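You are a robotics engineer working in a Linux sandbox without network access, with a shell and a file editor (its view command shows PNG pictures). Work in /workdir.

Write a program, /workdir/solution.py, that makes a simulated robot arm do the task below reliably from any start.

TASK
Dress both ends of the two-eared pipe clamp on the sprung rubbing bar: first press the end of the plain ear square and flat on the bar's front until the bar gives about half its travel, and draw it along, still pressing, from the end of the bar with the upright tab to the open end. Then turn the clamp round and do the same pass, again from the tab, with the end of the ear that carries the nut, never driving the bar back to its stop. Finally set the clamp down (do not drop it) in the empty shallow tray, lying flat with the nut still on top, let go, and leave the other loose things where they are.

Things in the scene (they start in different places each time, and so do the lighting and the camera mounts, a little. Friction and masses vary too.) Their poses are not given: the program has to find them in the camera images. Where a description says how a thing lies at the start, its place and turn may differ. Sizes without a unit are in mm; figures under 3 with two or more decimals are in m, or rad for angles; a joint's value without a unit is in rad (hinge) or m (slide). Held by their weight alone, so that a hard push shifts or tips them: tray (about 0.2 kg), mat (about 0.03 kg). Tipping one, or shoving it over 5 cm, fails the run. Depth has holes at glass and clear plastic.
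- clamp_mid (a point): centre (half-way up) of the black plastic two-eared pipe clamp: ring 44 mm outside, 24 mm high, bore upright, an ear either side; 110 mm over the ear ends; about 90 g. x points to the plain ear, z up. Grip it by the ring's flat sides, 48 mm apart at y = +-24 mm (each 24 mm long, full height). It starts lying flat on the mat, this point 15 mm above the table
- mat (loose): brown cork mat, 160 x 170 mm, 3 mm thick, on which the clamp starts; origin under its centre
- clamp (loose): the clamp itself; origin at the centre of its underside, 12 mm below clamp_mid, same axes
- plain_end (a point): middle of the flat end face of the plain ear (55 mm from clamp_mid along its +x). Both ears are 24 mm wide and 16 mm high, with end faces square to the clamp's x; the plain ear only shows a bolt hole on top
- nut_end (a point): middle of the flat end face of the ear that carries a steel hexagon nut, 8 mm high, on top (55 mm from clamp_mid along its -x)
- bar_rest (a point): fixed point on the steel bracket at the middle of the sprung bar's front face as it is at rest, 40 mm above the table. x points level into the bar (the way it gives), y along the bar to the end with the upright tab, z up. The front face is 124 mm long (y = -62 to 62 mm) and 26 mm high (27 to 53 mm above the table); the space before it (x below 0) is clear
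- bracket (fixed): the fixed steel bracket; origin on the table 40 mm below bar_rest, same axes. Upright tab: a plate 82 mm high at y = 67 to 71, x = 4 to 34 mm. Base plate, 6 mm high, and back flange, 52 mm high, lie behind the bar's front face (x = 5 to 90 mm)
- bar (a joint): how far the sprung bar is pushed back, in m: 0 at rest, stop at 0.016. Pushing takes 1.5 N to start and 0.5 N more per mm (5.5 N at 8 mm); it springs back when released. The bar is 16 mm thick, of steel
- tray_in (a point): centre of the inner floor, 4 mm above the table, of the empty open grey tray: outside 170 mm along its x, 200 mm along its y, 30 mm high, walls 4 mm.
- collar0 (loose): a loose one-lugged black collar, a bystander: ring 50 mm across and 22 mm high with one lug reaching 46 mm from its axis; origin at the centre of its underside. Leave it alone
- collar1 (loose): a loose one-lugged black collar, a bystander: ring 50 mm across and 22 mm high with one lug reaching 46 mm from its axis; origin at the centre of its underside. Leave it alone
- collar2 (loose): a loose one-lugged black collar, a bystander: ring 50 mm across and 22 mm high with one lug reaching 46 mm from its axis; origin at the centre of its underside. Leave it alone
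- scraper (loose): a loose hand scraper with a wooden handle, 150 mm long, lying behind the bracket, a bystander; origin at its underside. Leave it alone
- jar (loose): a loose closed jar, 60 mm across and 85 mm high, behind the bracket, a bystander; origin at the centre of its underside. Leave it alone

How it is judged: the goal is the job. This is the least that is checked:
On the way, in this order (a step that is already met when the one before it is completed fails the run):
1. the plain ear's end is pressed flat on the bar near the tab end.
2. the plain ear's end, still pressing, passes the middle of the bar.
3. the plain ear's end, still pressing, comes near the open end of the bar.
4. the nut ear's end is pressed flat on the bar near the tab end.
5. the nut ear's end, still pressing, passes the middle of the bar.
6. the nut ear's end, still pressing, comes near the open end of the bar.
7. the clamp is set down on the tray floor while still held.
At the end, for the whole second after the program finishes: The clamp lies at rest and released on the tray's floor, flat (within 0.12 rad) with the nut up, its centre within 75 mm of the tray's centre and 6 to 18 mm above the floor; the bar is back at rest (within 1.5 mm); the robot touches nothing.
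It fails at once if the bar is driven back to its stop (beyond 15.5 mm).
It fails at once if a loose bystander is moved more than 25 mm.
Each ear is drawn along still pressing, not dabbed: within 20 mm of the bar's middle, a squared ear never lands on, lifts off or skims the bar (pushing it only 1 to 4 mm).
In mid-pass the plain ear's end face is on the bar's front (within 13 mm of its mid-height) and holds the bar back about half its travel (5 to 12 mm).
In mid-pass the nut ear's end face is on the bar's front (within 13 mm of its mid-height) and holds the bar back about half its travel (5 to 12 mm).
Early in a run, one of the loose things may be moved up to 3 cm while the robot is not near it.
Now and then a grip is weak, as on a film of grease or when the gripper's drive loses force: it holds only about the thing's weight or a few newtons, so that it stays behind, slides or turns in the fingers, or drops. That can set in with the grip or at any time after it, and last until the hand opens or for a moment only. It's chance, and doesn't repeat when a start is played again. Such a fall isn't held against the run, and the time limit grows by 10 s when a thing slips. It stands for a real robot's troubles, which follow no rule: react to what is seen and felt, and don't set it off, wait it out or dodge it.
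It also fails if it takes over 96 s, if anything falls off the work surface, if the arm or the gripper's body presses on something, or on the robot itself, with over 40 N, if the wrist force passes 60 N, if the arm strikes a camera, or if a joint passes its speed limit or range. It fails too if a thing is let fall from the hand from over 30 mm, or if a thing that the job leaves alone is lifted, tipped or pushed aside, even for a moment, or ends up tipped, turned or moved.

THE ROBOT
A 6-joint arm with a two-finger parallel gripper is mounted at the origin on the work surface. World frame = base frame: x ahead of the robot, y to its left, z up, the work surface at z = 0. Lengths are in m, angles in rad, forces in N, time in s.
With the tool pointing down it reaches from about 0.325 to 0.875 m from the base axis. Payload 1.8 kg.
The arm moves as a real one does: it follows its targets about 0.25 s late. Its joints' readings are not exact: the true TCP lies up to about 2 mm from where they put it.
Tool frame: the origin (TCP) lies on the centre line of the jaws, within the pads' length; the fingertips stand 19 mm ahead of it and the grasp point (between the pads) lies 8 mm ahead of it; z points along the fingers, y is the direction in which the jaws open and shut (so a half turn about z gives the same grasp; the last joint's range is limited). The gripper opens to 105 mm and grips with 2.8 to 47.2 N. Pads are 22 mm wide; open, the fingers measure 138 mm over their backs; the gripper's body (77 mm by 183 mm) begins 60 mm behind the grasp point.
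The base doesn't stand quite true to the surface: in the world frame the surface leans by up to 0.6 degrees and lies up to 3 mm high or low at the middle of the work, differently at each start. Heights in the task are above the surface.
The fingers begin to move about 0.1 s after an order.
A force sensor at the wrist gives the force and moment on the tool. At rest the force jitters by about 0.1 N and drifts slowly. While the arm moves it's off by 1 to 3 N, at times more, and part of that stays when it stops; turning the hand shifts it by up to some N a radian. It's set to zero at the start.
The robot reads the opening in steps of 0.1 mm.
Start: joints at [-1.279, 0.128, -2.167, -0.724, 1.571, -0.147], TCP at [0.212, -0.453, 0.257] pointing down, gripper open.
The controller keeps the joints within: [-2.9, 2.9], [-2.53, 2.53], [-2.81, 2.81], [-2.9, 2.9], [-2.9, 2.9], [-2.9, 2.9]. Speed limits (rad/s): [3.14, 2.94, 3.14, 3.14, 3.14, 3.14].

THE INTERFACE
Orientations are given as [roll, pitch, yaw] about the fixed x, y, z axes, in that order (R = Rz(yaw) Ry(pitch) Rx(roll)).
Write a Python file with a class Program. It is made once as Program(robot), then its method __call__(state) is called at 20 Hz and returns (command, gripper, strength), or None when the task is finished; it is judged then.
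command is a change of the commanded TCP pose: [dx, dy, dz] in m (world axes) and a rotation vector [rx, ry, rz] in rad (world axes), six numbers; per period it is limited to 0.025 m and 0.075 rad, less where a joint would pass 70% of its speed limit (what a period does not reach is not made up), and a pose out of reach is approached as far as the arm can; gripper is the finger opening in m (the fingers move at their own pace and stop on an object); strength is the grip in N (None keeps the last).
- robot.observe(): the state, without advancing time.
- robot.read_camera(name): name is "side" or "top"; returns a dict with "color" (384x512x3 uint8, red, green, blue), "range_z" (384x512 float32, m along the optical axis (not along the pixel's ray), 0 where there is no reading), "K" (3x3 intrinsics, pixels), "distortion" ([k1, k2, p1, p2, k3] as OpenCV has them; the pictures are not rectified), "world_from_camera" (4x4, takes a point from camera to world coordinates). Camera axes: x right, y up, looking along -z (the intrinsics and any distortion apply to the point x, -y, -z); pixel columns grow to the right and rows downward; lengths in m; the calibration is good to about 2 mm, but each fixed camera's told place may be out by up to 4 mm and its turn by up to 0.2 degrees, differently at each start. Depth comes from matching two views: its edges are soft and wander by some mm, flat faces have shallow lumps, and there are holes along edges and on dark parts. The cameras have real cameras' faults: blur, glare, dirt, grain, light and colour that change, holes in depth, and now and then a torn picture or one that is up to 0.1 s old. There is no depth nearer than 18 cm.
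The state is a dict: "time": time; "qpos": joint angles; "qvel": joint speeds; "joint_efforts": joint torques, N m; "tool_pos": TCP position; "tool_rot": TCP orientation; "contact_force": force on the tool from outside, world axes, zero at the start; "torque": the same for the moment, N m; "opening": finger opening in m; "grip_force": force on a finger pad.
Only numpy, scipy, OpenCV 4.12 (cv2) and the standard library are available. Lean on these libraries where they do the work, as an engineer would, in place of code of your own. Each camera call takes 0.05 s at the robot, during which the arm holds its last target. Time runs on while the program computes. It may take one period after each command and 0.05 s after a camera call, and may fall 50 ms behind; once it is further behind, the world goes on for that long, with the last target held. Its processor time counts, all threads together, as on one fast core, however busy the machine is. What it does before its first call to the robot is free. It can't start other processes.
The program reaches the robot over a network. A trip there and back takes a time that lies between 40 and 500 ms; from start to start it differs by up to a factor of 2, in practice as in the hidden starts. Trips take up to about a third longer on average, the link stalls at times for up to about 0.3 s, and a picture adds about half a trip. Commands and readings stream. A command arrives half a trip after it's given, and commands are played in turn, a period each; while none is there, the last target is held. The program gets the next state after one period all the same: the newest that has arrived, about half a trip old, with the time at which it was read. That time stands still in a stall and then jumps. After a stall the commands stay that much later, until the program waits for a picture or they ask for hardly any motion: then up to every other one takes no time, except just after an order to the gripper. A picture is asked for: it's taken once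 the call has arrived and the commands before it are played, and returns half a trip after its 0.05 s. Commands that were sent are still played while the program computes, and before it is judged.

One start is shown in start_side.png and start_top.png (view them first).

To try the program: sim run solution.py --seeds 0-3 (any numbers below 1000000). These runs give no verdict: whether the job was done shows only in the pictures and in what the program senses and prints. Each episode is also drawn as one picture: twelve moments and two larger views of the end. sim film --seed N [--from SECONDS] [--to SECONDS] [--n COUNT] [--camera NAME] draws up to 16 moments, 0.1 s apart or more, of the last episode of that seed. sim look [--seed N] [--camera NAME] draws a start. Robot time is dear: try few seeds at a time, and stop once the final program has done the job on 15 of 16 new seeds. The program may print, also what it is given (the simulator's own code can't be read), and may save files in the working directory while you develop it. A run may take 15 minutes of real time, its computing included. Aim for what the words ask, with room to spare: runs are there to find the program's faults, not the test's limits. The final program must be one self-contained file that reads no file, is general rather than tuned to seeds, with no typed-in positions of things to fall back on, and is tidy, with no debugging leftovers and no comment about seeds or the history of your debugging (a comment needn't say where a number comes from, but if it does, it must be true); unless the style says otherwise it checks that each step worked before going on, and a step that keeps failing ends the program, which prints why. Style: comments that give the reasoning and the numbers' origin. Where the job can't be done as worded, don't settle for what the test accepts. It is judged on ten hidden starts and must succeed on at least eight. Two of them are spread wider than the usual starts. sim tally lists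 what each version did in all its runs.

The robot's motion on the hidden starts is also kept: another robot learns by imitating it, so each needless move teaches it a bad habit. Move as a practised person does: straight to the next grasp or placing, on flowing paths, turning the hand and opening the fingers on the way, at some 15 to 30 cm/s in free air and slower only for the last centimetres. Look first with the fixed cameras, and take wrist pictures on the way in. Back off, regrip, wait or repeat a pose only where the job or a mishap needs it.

View /workdir/start_side.png

View /workdir/start_top.png

```bash
cd /workdir; ls -la; sim --help; sim run --help; sim look --help; sim film --help; python3 -V; nproc; python3 -c "import matplotlib; print(matplotlib.__version__)"
```

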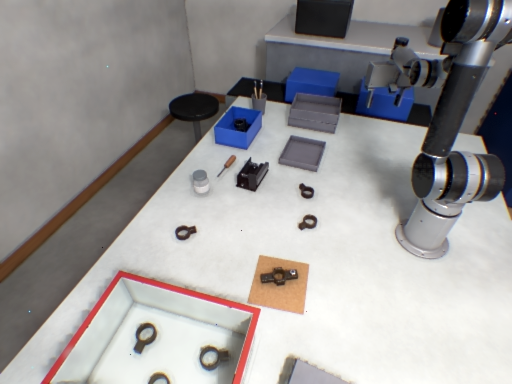

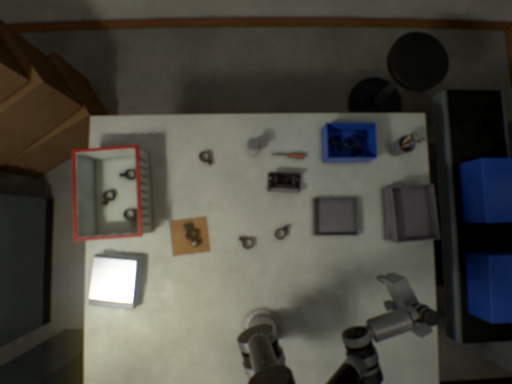

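```text
total 440
drwxr-xr-x  3 agent agent   4096 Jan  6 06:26 .
drwxr-xr-x 23 root  root    4096 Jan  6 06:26 ..
drwxr-xr-x  2 agent agent   4096 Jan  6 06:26 pics
-rw-r--r--  1 agent agent 227434 Jan  1  1970 start_side.png
-rw-r--r--  1 agent agent 205587 Jan  1  1970 start_top.png
usage: sim [-h] {run,look,film,tally} ...

positional arguments:
  {run,look,film,tally}

options:
  -h, --help            show this help message and exit
usage: sim run [-h] [--seeds SEEDS] [--film] program

positional arguments:
  program

options:
  -h, --help     show this help message and exit
  --seeds SEEDS
  --film
usage: sim look [-h] [--seed SEED] [--camera CAMERA]

options:
  -h, --help       show this help message and exit
  --seed SEED
  --camera CAMERA
usage: sim film [-h] [--seed SEED] [--from START] [--to STOP] [--n N]
                [--camera CAMERA]

options:
  -h, --help       show this help message and exit
  --seed SEED
  --from START
  --to STOP
  --n N
  --camera CAMERA
Python 3.13.15
4
Traceback (most recent call last):
  File "<string>", line 1, in <module>
    import matplotlib; print(matplotlib.__version__)
    ^^^^^^^^^^^^^^^^^
ModuleNotFoundError: No module named 'matplotlib'
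```

```bash
cd /workdir; mkdir -p data; cat > cap.py <<'E'
import numpy as np, pickle, time, os, glob
class Program:
    def __init__(s, robot):
        s.r=robot
    def __call__(s, st):
        fr={'side':[], 'top':[]}
        t=[]
        for i in range(4):
            for n in fr:
                fr[n].append(s.r.read_camera(n)); t.append(s.r.observe()['time'])
        n=len(glob.glob('/workdir/data/c*.pkl'))
        import random
        name='/workdir/data/c_%d.pkl'%int(abs(fr['top'][0]['world_from_camera'][0,3])*1e7)
        pickle.dump((fr,st),open(name,'wb'))
        print(name,t); print(st)
        return None
E
sim run cap.py --seeds 0-5; ls data pics
```

```text
seed 0: ran (2.39 s)
  peaks (forces smoothed over 0.04 s; joint_speed as a share of its limit): {'wrist_N': 0.01, 'joint_speed': 0.0}
  printed:
    /workdir/data/c_4678473.pkl [0.1083, 0.25, 0.3917, 0.525, 0.65, 0.7917, 0.9333, 1.0667]
    {'time': 0.0, 'qpos': array([-1.27872125,  0.12878431, -2.16785152, -0.72373202,  1.57080352,
           -0.14676011]), 'qvel': array([ 0.00061418, -0.00046509, -0.0012822 , -0.00057342, -0.00085239,
           -0.00010193]), 'joint_efforts': array([-4.89657775e-02, -2.51955457e+01,  1.27240496e+01, -3.29865701e+00,
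           -8.20244280e-03,  3.28899641e-03]), 'tool_pos': array([ 0.21227927, -0.45213404,  0.25661001]), 'tool_rot': array([-3.14127735e+00,  2.08378224e-03, -1.13196082e+00]), 'contact_force': array([0., 0., 0.]), 'torque': array([-3.43765761e-05, -4.83689408e-04,  2.92588753e-04]), 'grip_force': 0.0, 'opening': 0.10536000000000001}
seed 1: ran (2.38 s)
  peaks (forces smoothed over 0.04 s; joint_speed as a share of its limit): {'wrist_N': 0.01, 'joint_speed': 0.0}
  printed:
    /workdir/data/c_4626521.pkl [0.1083, 0.2417, 0.375, 0.5083, 0.6417, 0.7833, 0.9167, 1.05]
    {'time': 0.0, 'qpos': array([-1.27869967,  0.12881325, -2.16788849, -0.72375981,  1.57080699,
           -0.14668615]), 'qvel': array([-0.00029579,  0.00023515, -0.00095455,  0.00097345,  0.00118427,
            0.00071168]), 'joint_efforts': array([ 1.34593139e-01, -2.53189735e+01,  1.92411355e+01, -3.29497333e+00,
            9.48344334e-03,  7.96393678e-03]), 'tool_pos': array([ 0.21228672, -0.45211942,  0.25658497]), 'tool_rot': array([-3.14126850e+00,  2.12098975e-03, -1.13201319e+00]), 'contact_force': array([0., 0., 0.]), 'torque': array([0.00560624, 0.00373727, 0.00211249]), 'grip_force': 0.0, 'opening': 0.10536000000000001}
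seed 2: ran (2.44 s)
  peaks (forces smoothed over 0.04 s; joint_speed as a share of its limit): {'wrist_N': 0.01, 'joint_speed': 0.0}
  printed:
    /workdir/data/c_4601484.pkl [0.1083, 0.2667, 0.4083, 0.55, 0.6833, 0.825, 0.975, 1.1167]
    {'time': 0.0, 'qpos': array([-1.27865392,  0.12881042, -2.16787328, -0.72373435,  1.57078209,
           -0.14666302]), 'qvel': array([-0.00047585, -0.00058405,  0.00117497,  0.00071011,  0.00059264,
           -0.000742  ]), 'joint_efforts': array([-9.05026171e-02, -2.51900649e+01,  1.27304365e+01, -3.29931480e+00,
           -9.35044767e-03, -6.28558173e-03]), 'tool_pos': array([ 0.21230307, -0.45211234,  0.25658794]), 'tool_rot': array([-3.14129210e+00,  2.13199032e-03, -1.13199056e+00]), 'contact_force': array([0., 0., 0.]), 'torque': array([-8.60620722e-05,  8.14463503e-04,  6.14181595e-04]), 'grip_force': 0.0, 'opening': 0.10536000000000001}
seed 3: ran (2.46 s)
  peaks (forces smoothed over 0.04 s; joint_speed as a share of its limit): {'wrist_N': 0.01, 'joint_speed': 0.0}
  printed:
    /workdir/data/c_4634938.pkl [0.1083, 0.2583, 0.4, 0.55, 0.7, 0.8333, 0.9833, 1.125]
    {'time': 0.0, 'qpos': array([-1.27867852,  0.12881078, -2.16789701, -0.72373771,  1.57085354,
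           -0.14670046]), 'qvel': array([-0.00040921,  0.00078309, -0.00029334,  0.00100848, -0.00012345,
           -0.00066654]), 'joint_efforts': array([-1.68282442e-01, -2.54004063e+01,  1.92076028e+01, -3.28452312e+00,
           -1.08404895e-02, -1.40552782e-03]), 'tool_pos': array([ 0.21230282, -0.4521048 ,  0.25657792]), 'tool_rot': array([-3.14121830e+00,  2.14203750e-03, -1.13197773e+00]), 'contact_force': array([0., 0., 0.]), 'torque': array([-0.00441348,  0.00069127,  0.00336451]), 'grip_force': 0.0, 'opening': 0.10536000000000001}
seed 4: ran (2.56 s)
  peaks (forces smoothed over 0.04 s; joint_speed as a share of its limit): {'wrist_N': 0.01, 'joint_speed': 0.0}
  printed:
    /workdir/data/c_4604154.pkl [0.125, 0.2833, 0.4417, 0.5917, 0.75, 0.9083, 1.0667, 1.225]
    {'time': 0.0, 'qpos': array([-1.27869198,  0.12881612, -2.16787709, -0.72371519,  1.57081401,
           -0.14670263]), 'qvel': array([ 4.51053133e-05,  3.69631237e-04, -8.27483162e-05,  3.32510398e-04,
           -5.05533202e-04,  4.24291531e-04]), 'joint_efforts': array([ 1.09213620e-01, -1.66225587e+01,  1.92105310e+01, -3.29102914e+00,
           -8.34377296e-03, -4.70104124e-03]), 'tool_pos': array([ 0.21229032, -0.45211337,  0.25657953]), 'tool_rot': array([-3.14125625e+00,  2.15567111e-03, -1.13198901e+00]), 'contact_force': array([0., 0., 0.]), 'torque': array([ 0.00078292, -0.00146431,  0.00685227]), 'grip_force': 0.0, 'opening': 0.10536000000000001}
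seed 5: ran (2.32 s)
  peaks (forces smoothed over 0.04 s; joint_speed as a share of its limit): {'wrist_N': 0.01, 'joint_speed': 0.0}
  printed:
    /workdir/data/c_4617466.pkl [0.1, 0.225, 0.3583, 0.4833, 0.6083, 0.7417, 0.8583, 0.9917]
    {'time': 0.0, 'qpos': array([-1.27867913,  0.12877889, -2.16789   , -0.72378035,  1.5708232 ,
           -0.14673798]), 'qvel': array([ 3.65929894e-04,  1.17064589e-03, -5.28458498e-04, -1.01160314e-03,
           -3.31113659e-05,  3.50024145e-04]), 'joint_efforts': array([-8.17698600e-02, -2.51431618e+01,  1.27390438e+01, -3.29376767e+00,
           -1.79028174e-02,  3.88536519e-03]), 'tool_pos': array([ 0.21230026, -0.4521181 ,  0.25660545]), 'tool_rot': array([-3.14126017e+00,  2.06579779e-03, -1.13194083e+00]), 'contact_force': array([0., 0., 0.]), 'torque': array([-0.00659457, -0.00231938, -0.00056261]), 'grip_force': 0.0, 'opening': 0.10536000000000001}
6 run
data:
c_4601484.pkl
c_4604154.pkl
c_4617466.pkl
c_4626521.pkl
c_4634938.pkl
c_4678473.pkl

pics:
```

```bash
cd /workdir; cd data; mv c_4678473.pkl s0.pkl; mv c_4626521.pkl s1.pkl; mv c_4601484.pkl s2.pkl; mv c_4634938.pkl s3.pkl; mv c_4604154.pkl s4.pkl; mv c_4617466.pkl s5.pkl; cd ..
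cat > v.py <<'E'
import pickle,numpy as np,cv2
np.set_printoptions(precision=4,suppress=True)
rows=[]
for s in range(6):
    fr,st=pickle.load(open(f'data/s{s}.pkl','rb'))
    if s<2:
      for n in fr:
        f=fr[n][0]; print(n,f['K'],f['distortion'],f['world_from_camera'],sep='\n')
    rows.append(np.hstack([fr['side'][0]['color'],fr['top'][0]['color']]))
cv2.imwrite('a.png',np.hstack([np.vstack(rows[:3]),np.vstack(rows[3:])])[...,::-1])
E
python3 v.py
```

View /workdir/a.png

```text
side
[[313.136   0.    255.148]
 [  0.    312.776 190.724]
 [  0.      0.      1.   ]]
[-0.0547  0.0615  0.0004  0.0008 -0.0205]
[[-0.9468  0.2195 -0.2352  0.3249]
 [-0.3215 -0.617   0.7183  0.8222]
 [ 0.0126  0.7558  0.6547  0.8065]
 [ 0.      0.      0.      1.    ]]
top
[[266.7429   0.     257.7857]
 [  0.     266.7429 198.3571]
 [  0.       0.       1.    ]]
[-0.0317  0.      0.      0.      0.    ]
[[-0.0059  0.994  -0.109   0.4678]
 [-1.     -0.0063 -0.0027 -0.0044]
 [-0.0034  0.109   0.994   1.1919]
 [ 0.      0.      0.      1.    ]]
side
[[313.136   0.    255.148]
 [  0.    312.776 190.724]
 [  0.      0.      1.   ]]
[-0.0547  0.0615  0.0004  0.0008 -0.0205]
[[-0.9564  0.186  -0.2254  0.331 ]
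 [-0.292  -0.632   0.7179  0.8417]
 [-0.0089  0.7524  0.6587  0.815 ]
 [ 0.      0.      0.      1.    ]]
top
[[266.7429   0.     257.7857]
 [  0.     266.7429 198.3571]
 [  0.       0.       1.    ]]
[-0.0317  0.      0.      0.      0.    ]
[[-0.0201  0.9937 -0.1101  0.4627]
 [-0.9998 -0.0201  0.0012  0.0127]
 [-0.0011  0.1101  0.9939  1.2128]
 [ 0.      0.      0.      1.    ]]
```

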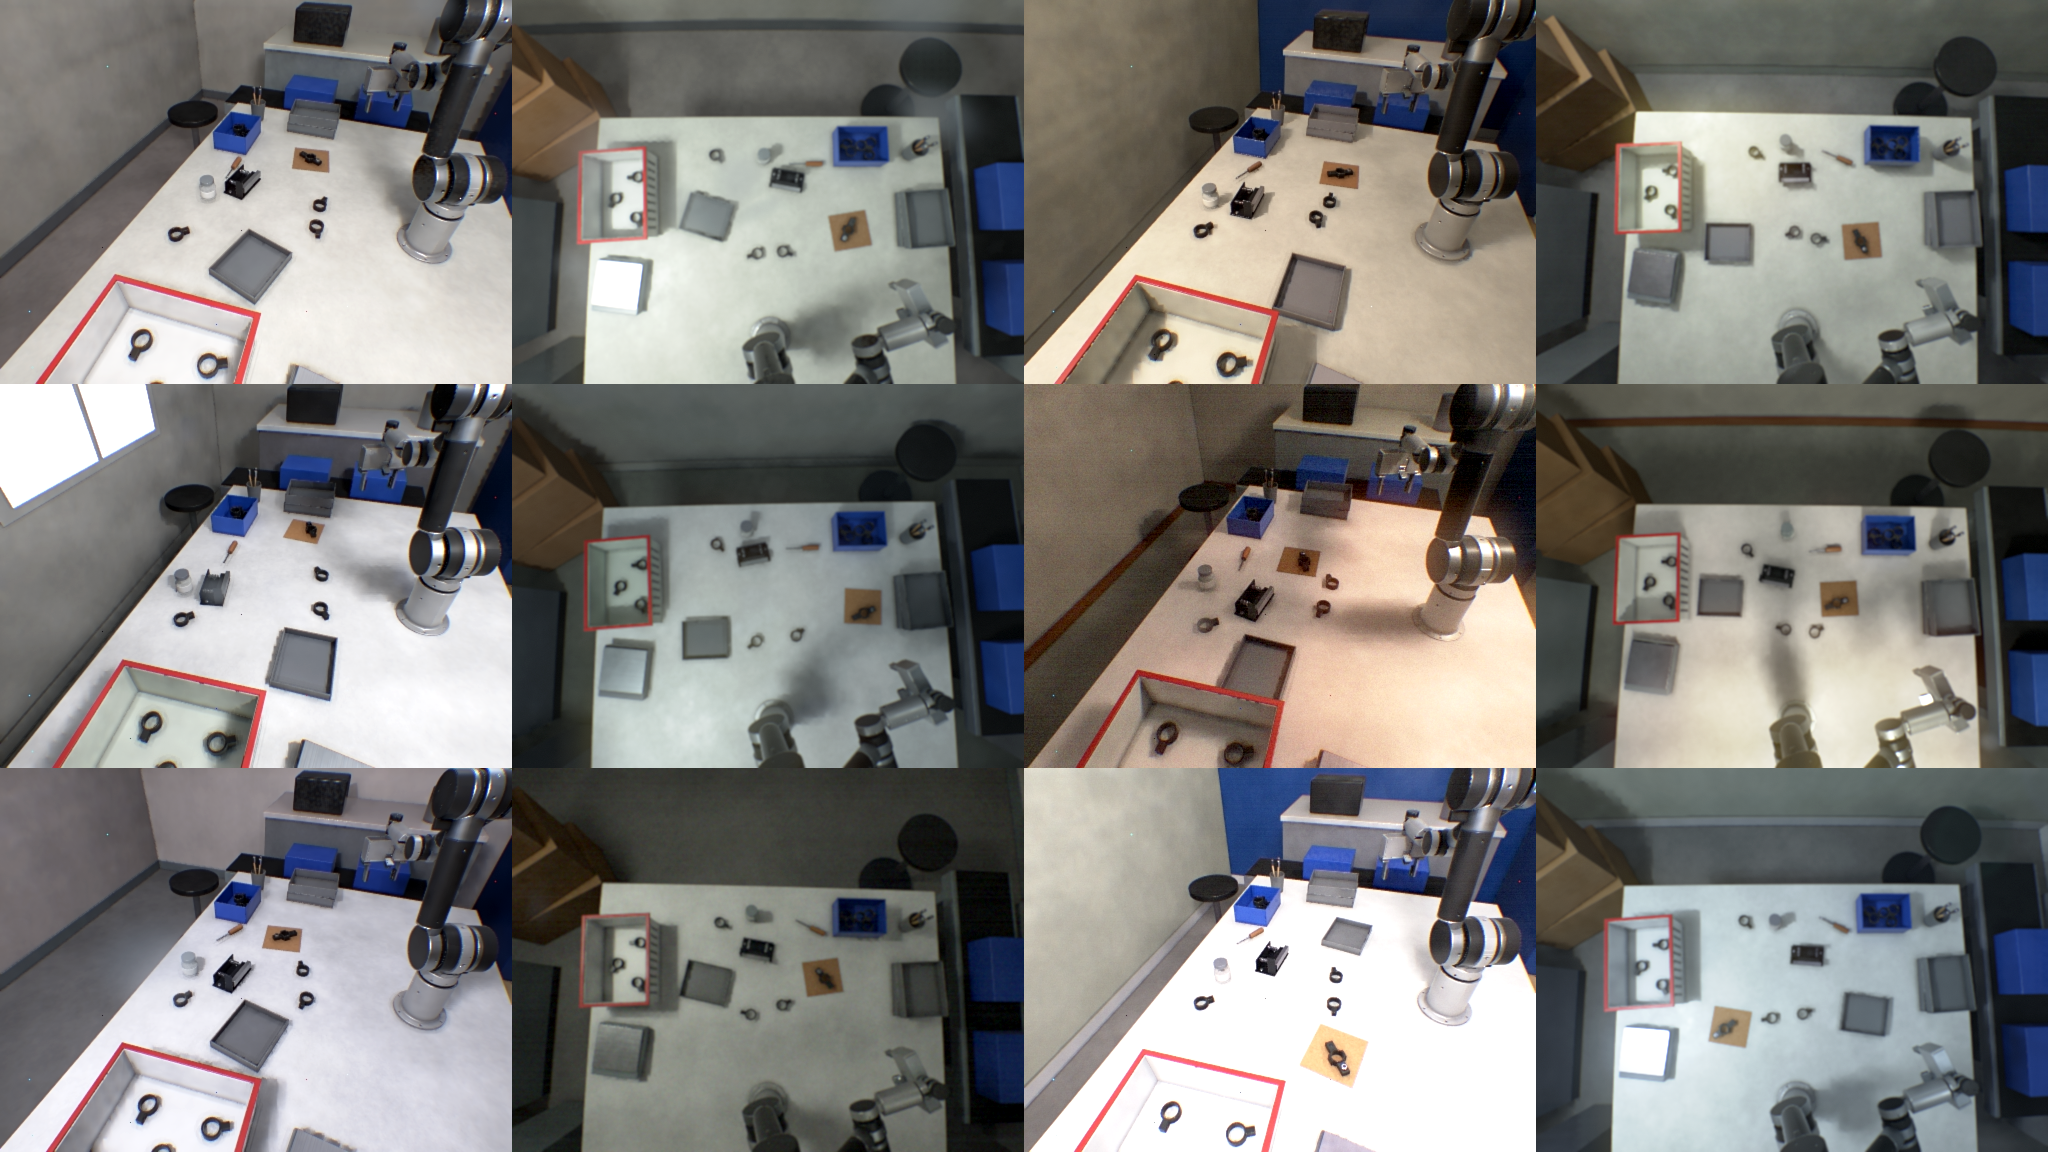

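```bash
cd /workdir; cat > lib.py <<'E'
import pickle,numpy as np,cv2
np.set_printoptions(precision=4,suppress=True,linewidth=160)
def load(s): return pickle.load(open(f'data/s{s}.pkl','rb'))[0]
def cloud(f,d=None):
    d=f['range_z'] if d is None else d
    v,u=np.mgrid[:384,:512]
    p=cv2.undistortPoints(np.stack([u,v],-1).reshape(-1,1,2).astype(float),f['K'],np.array(f['distortion'])).reshape(384,512,2)
    c=np.stack([p[...,0]*d,-p[...,1]*d,-d],-1); T=f['world_from_camera']
    return c@T[:3,:3].T+T[:3,3]
def proj(f,P):
    T=f['world_from_camera']; c=(np.asarray(P,float).reshape(-1,3)-T[:3,3])@T[:3,:3]*[1,-1,-1]
    return cv2.projectPoints(c,np.zeros(3),np.zeros(3),f['K'],np.array(f['distortion']))[0].reshape(-1,2)
E
cat > v.py <<'E'
from lib import *
br={0:((242,180),(275,180)),1:((220,204),(241,170)),2:((234,205),(245,181)),3:((222,202),(259,172)),4:((230,218),(241,190)),5:((247,190),(272,186))}
cl={0:((311,158),(338,230)),1:((308,146),(351,222)),2:((283,168),(312,209)),3:((315,174),(326,242)),4:((279,178),(303,215)),5:((312,288),(192,259))}
br[1]=((215,203),(242,170))
for name,tab in (('br',br),('cl',cl)):
  rows=[]
  for s in range(6):
    fr=load(s); row=[]
    for n,(u,v) in zip(('side','top'),tab[s]):
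        f=fr[n][0]; r=32 if n=='side' else 28
        col=np.mean([g['color'] for g in fr[n]],0)
        c=col[v-r:v+r,u-r:u+r]; c=(255*(c/c.max())**.6).astype(np.uint8)[...,::-1]
        row.append(cv2.resize(c,(320,320),interpolation=cv2.INTER_CUBIC))
        z=cloud(f)[...,2]; zc=cv2.applyColorMap(np.clip((z+.01)/.1*255,0,255).astype(np.uint8),cv2.COLORMAP_TURBO); zc[f['range_z']==0]=0
        row.append(cv2.resize(zc[v-r:v+r,u-r:u+r],(320,320),interpolation=cv2.INTER_NEAREST))
    rows.append(np.hstack(row))
  cv2.imwrite(name+'.png',np.vstack(rows))
E
python3 v.py
```

View /workdir/br.png

View /workdir/cl.png

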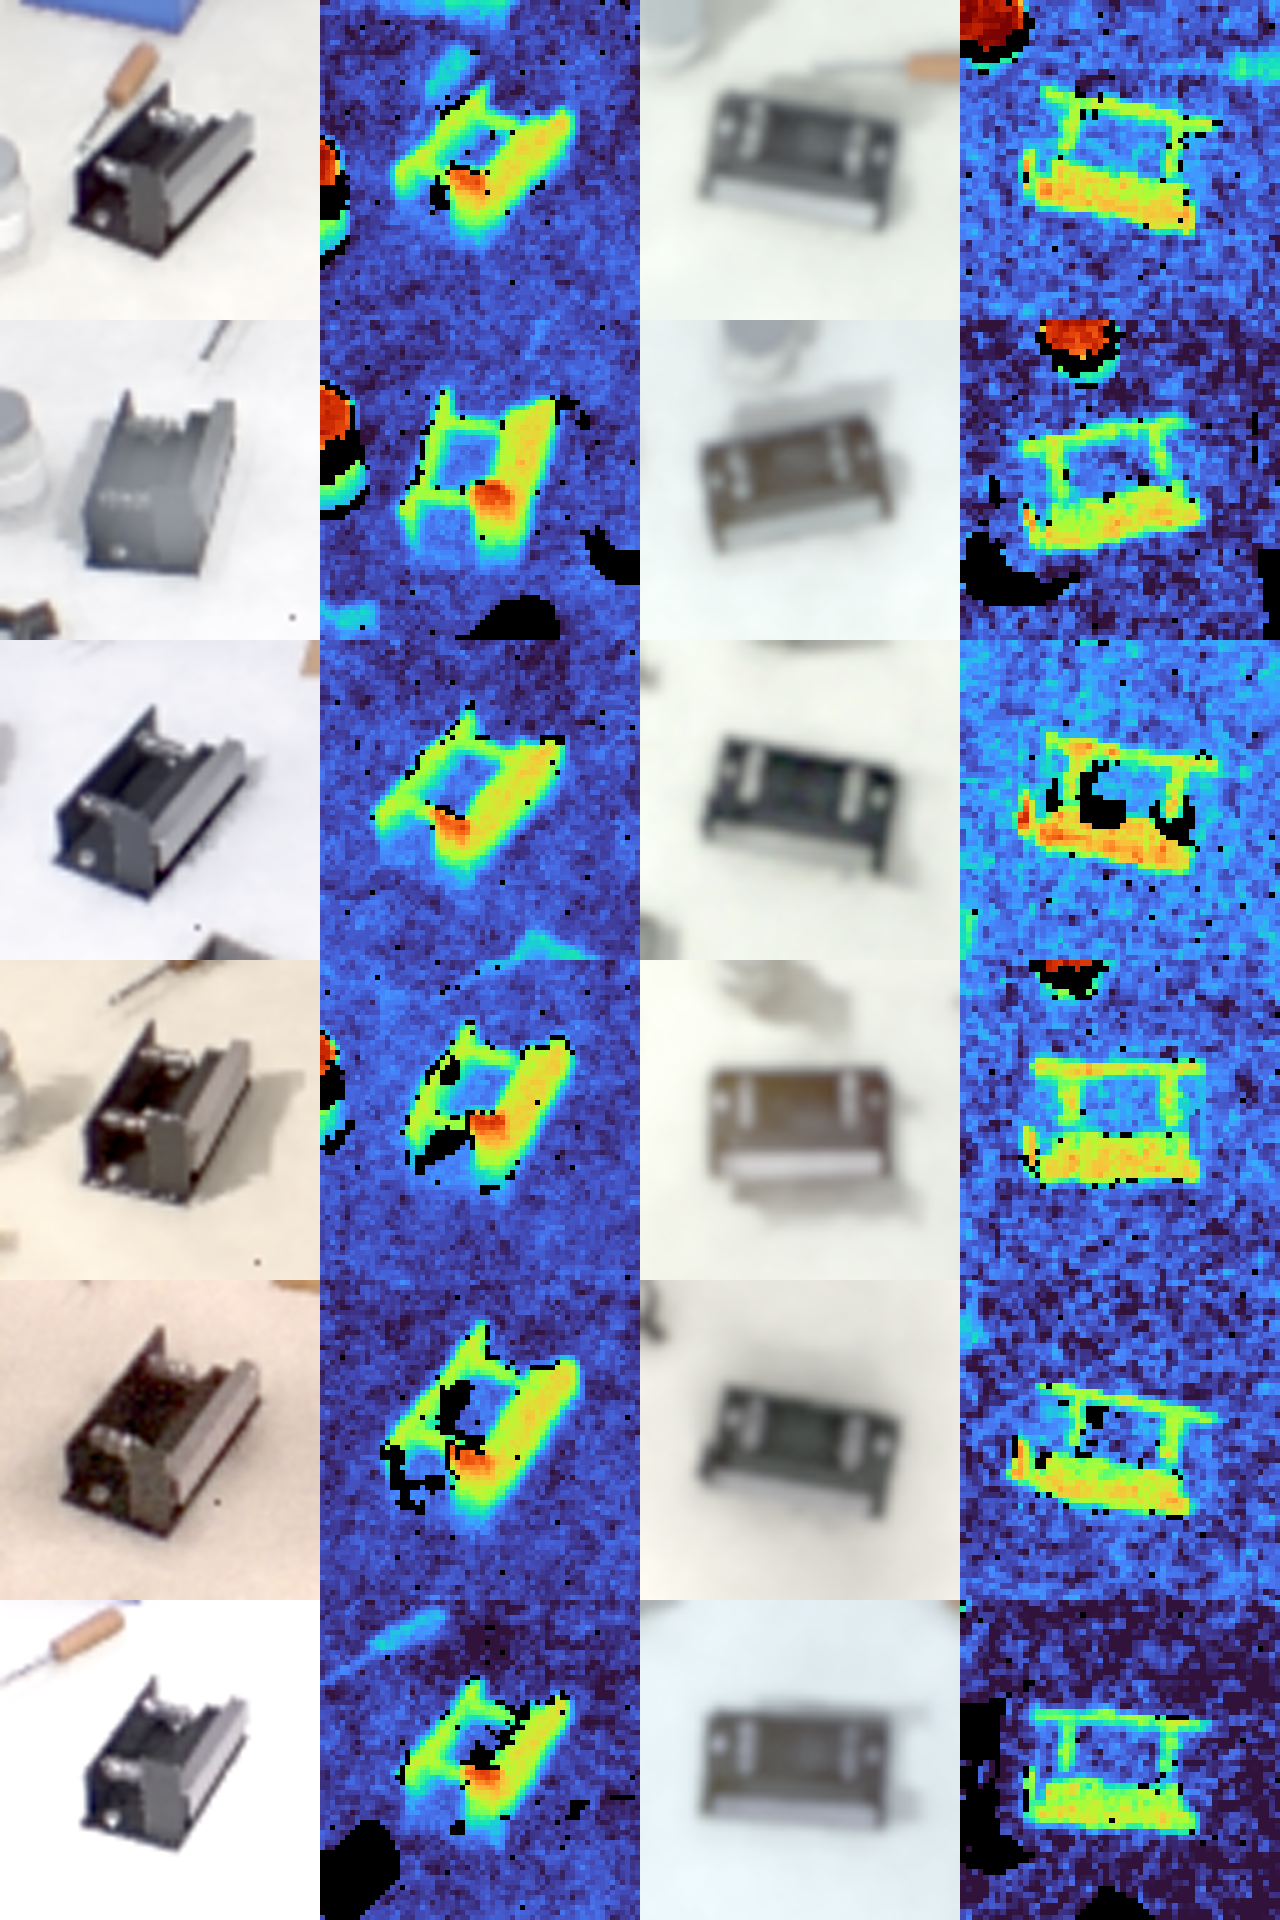

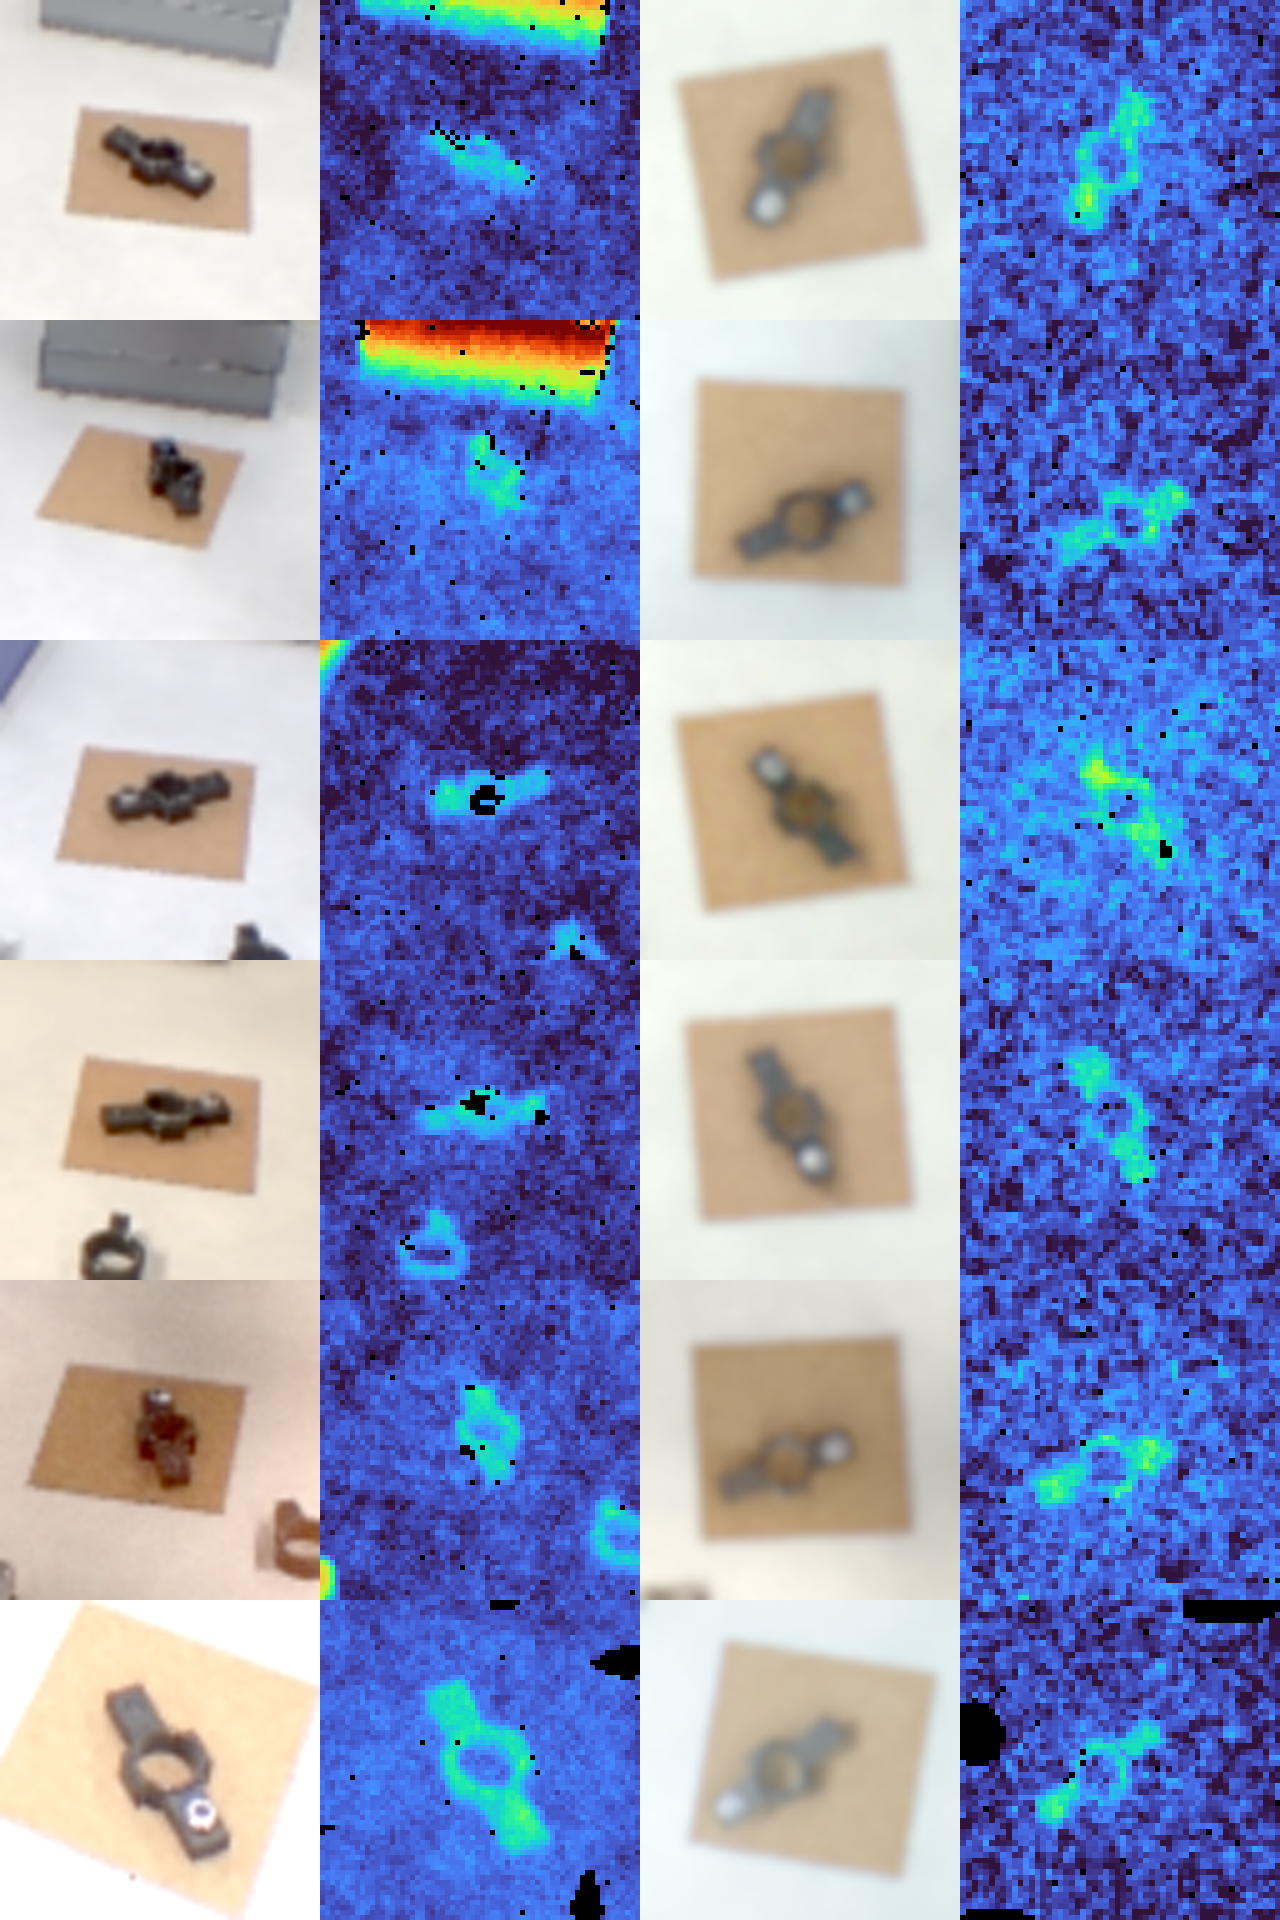

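```bash
cd /workdir; sim look --seed 5; sim look --seed 5 --camera foo; ls pics; cat > v.py <<'E'
from lib import *
rows=[]
for s in range(6):
    fr=load(s); row=[]
    for n in ('side','top'):
        D=np.array([g['range_z'] for g in fr[n]]); d=D.sum(0)/np.maximum((D>0).sum(0),1)
        P=cloud(fr[n][0],d)[d>0]
        m=(P[:,0]>.2)&(P[:,0]<.95)&(abs(P[:,1])<.6)&(abs(P[:,2])<.012); Q=P[m]
        for i in range(3):
            A=np.c_[Q[:,:2]-[.55,0],np.ones(len(Q))]; c=np.linalg.lstsq(A,Q[:,2],rcond=None)[0]; r=Q[:,2]-A@c; Q=Q[abs(r)<2.5*r.std()]
        print(s,n,c,r.std(), np.std((D[0]-D[1])[(D>0).all(0)&(abs(D[0]-D[1])<.03)&(d<1.3)])/1.41)
        h=P[:,2]-np.c_[P[:,:2]-[.55,0],np.ones(len(P))]@c
        im=np.zeros((400,640,3),np.uint8); o=np.argsort(h); 
        col=cv2.applyColorMap(np.clip((h+.01)/.1*255,0,255).astype(np.uint8)[:,None],cv2.COLORMAP_TURBO)[:,0]
        i=((1.0-P[:,0])*500).astype(int); j=((.64-P[:,1])*500).astype(int); ok=(i>=0)&(i<399)&(j>=0)&(j<639)&(h<.3)
        o=o[ok[o]]
        for a in (0,1):
          for b in (0,1): im[i[o]+a,j[o]+b]=col[o]
        row.append(im)
    rows.append(np.hstack(row))
cv2.imwrite('a.png',np.vstack(rows[:4]))
E
python3 v.py
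```

View /workdir/a.png

```text
picture: /workdir/pics/look_1.png
look_1.png
0 side [-0.0031  0.0092 -0.0013] 0.0023228213887257513 0.0025743453
0 top [-0.0003  0.007   0.0019] 0.00265808187501329 0.004696525
1 side [-0.0108  0.0012  0.0003] 0.002395593446568813 0.0027890608
1 top [-0.01    0.0031 -0.0014] 0.0028971722681192004 0.004855467
2 side [ 0.0066  0.01   -0.003 ] 0.002348379887083391 0.00266949
2 top [0.0038 0.006  0.0058] 0.0024804870086673095 0.0048302067
3 side [ 0.0096  0.0014 -0.0021] 0.0023958530988765943 0.0027033149
3 top [0.0095 0.0012 0.0002] 0.00279188096010724 0.004847493
4 side [-0.0063  0.0028 -0.0021] 0.0023489146692031605 0.0026275613
4 top [-0.0067 -0.0017 -0.0004] 0.002829130310579424 0.0049026147
5 side [-0.0002  0.0118 -0.0024] 0.002368236878787949 0.0026711822
5 top [-0.0009  0.0072 -0.0057] 0.002735052478842277 0.0048281644
refused: cameras: side, top
```

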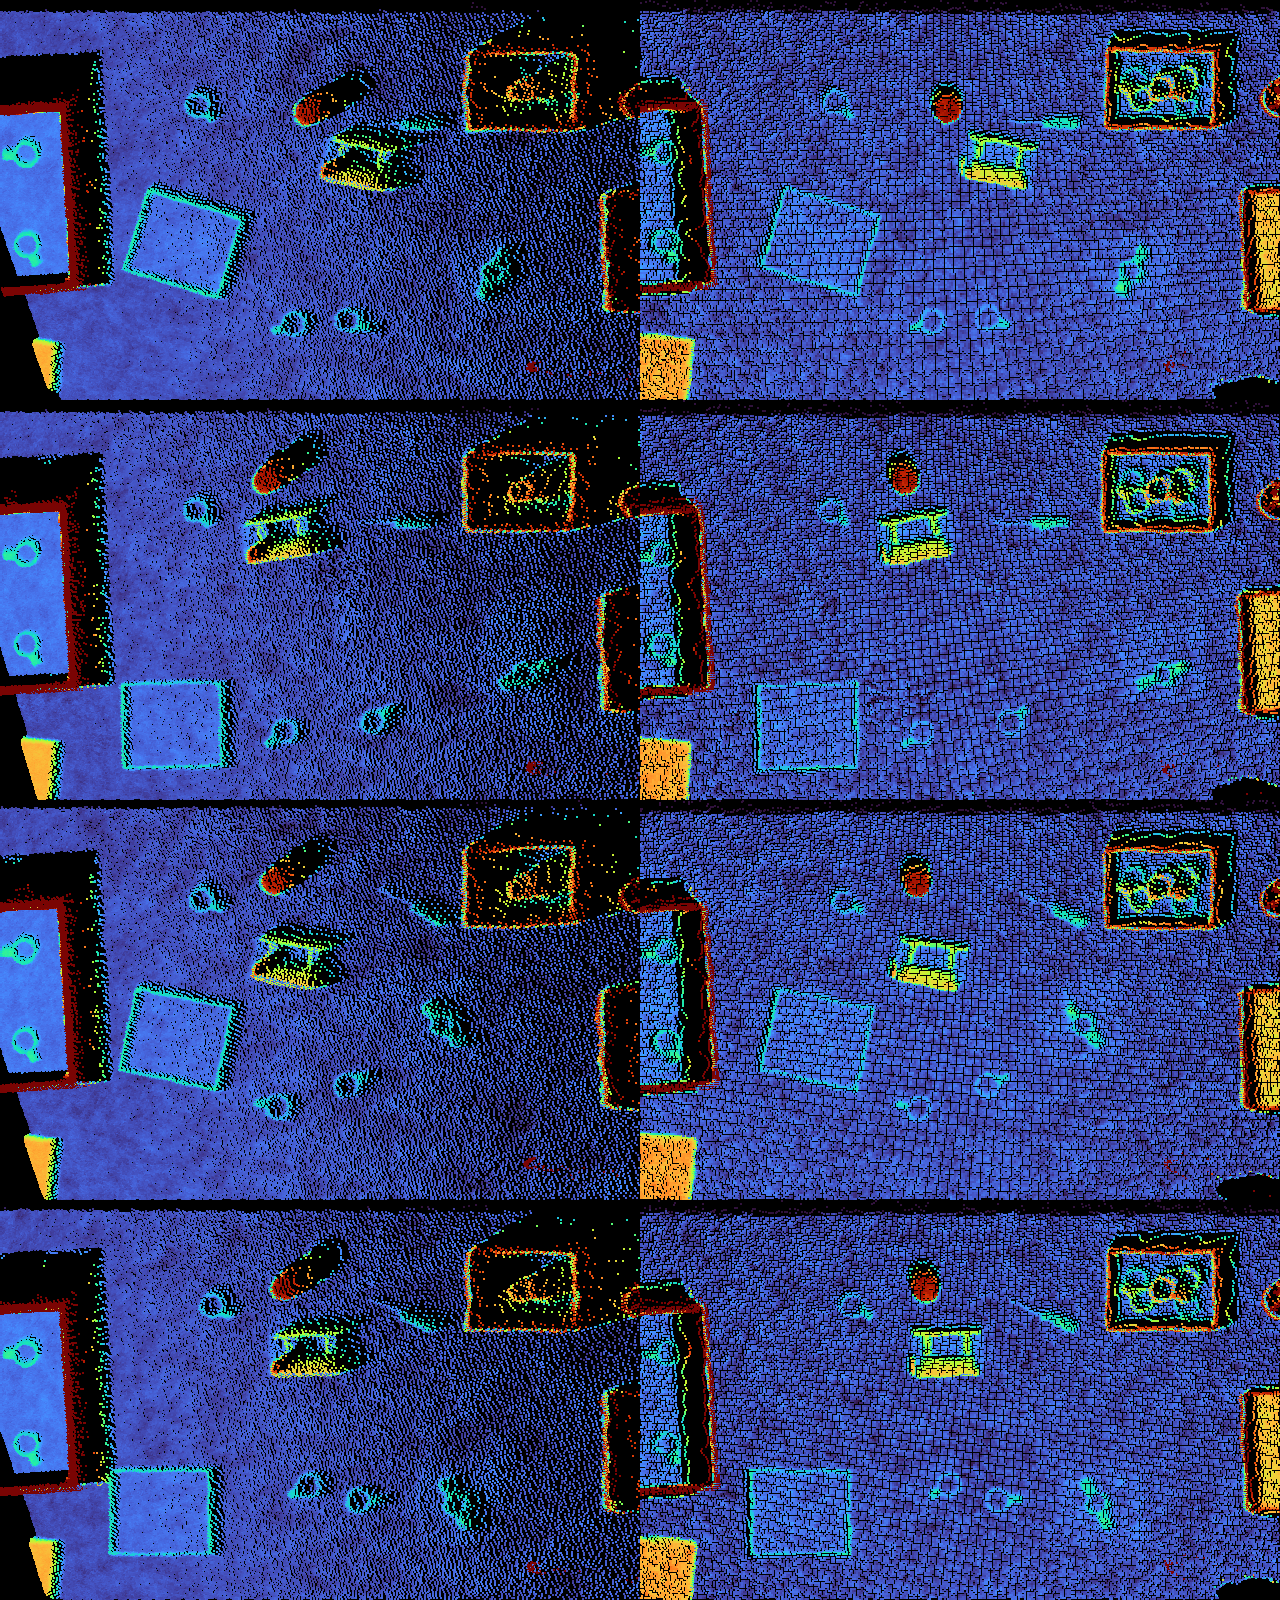

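View /workdir/pics/look_1.png

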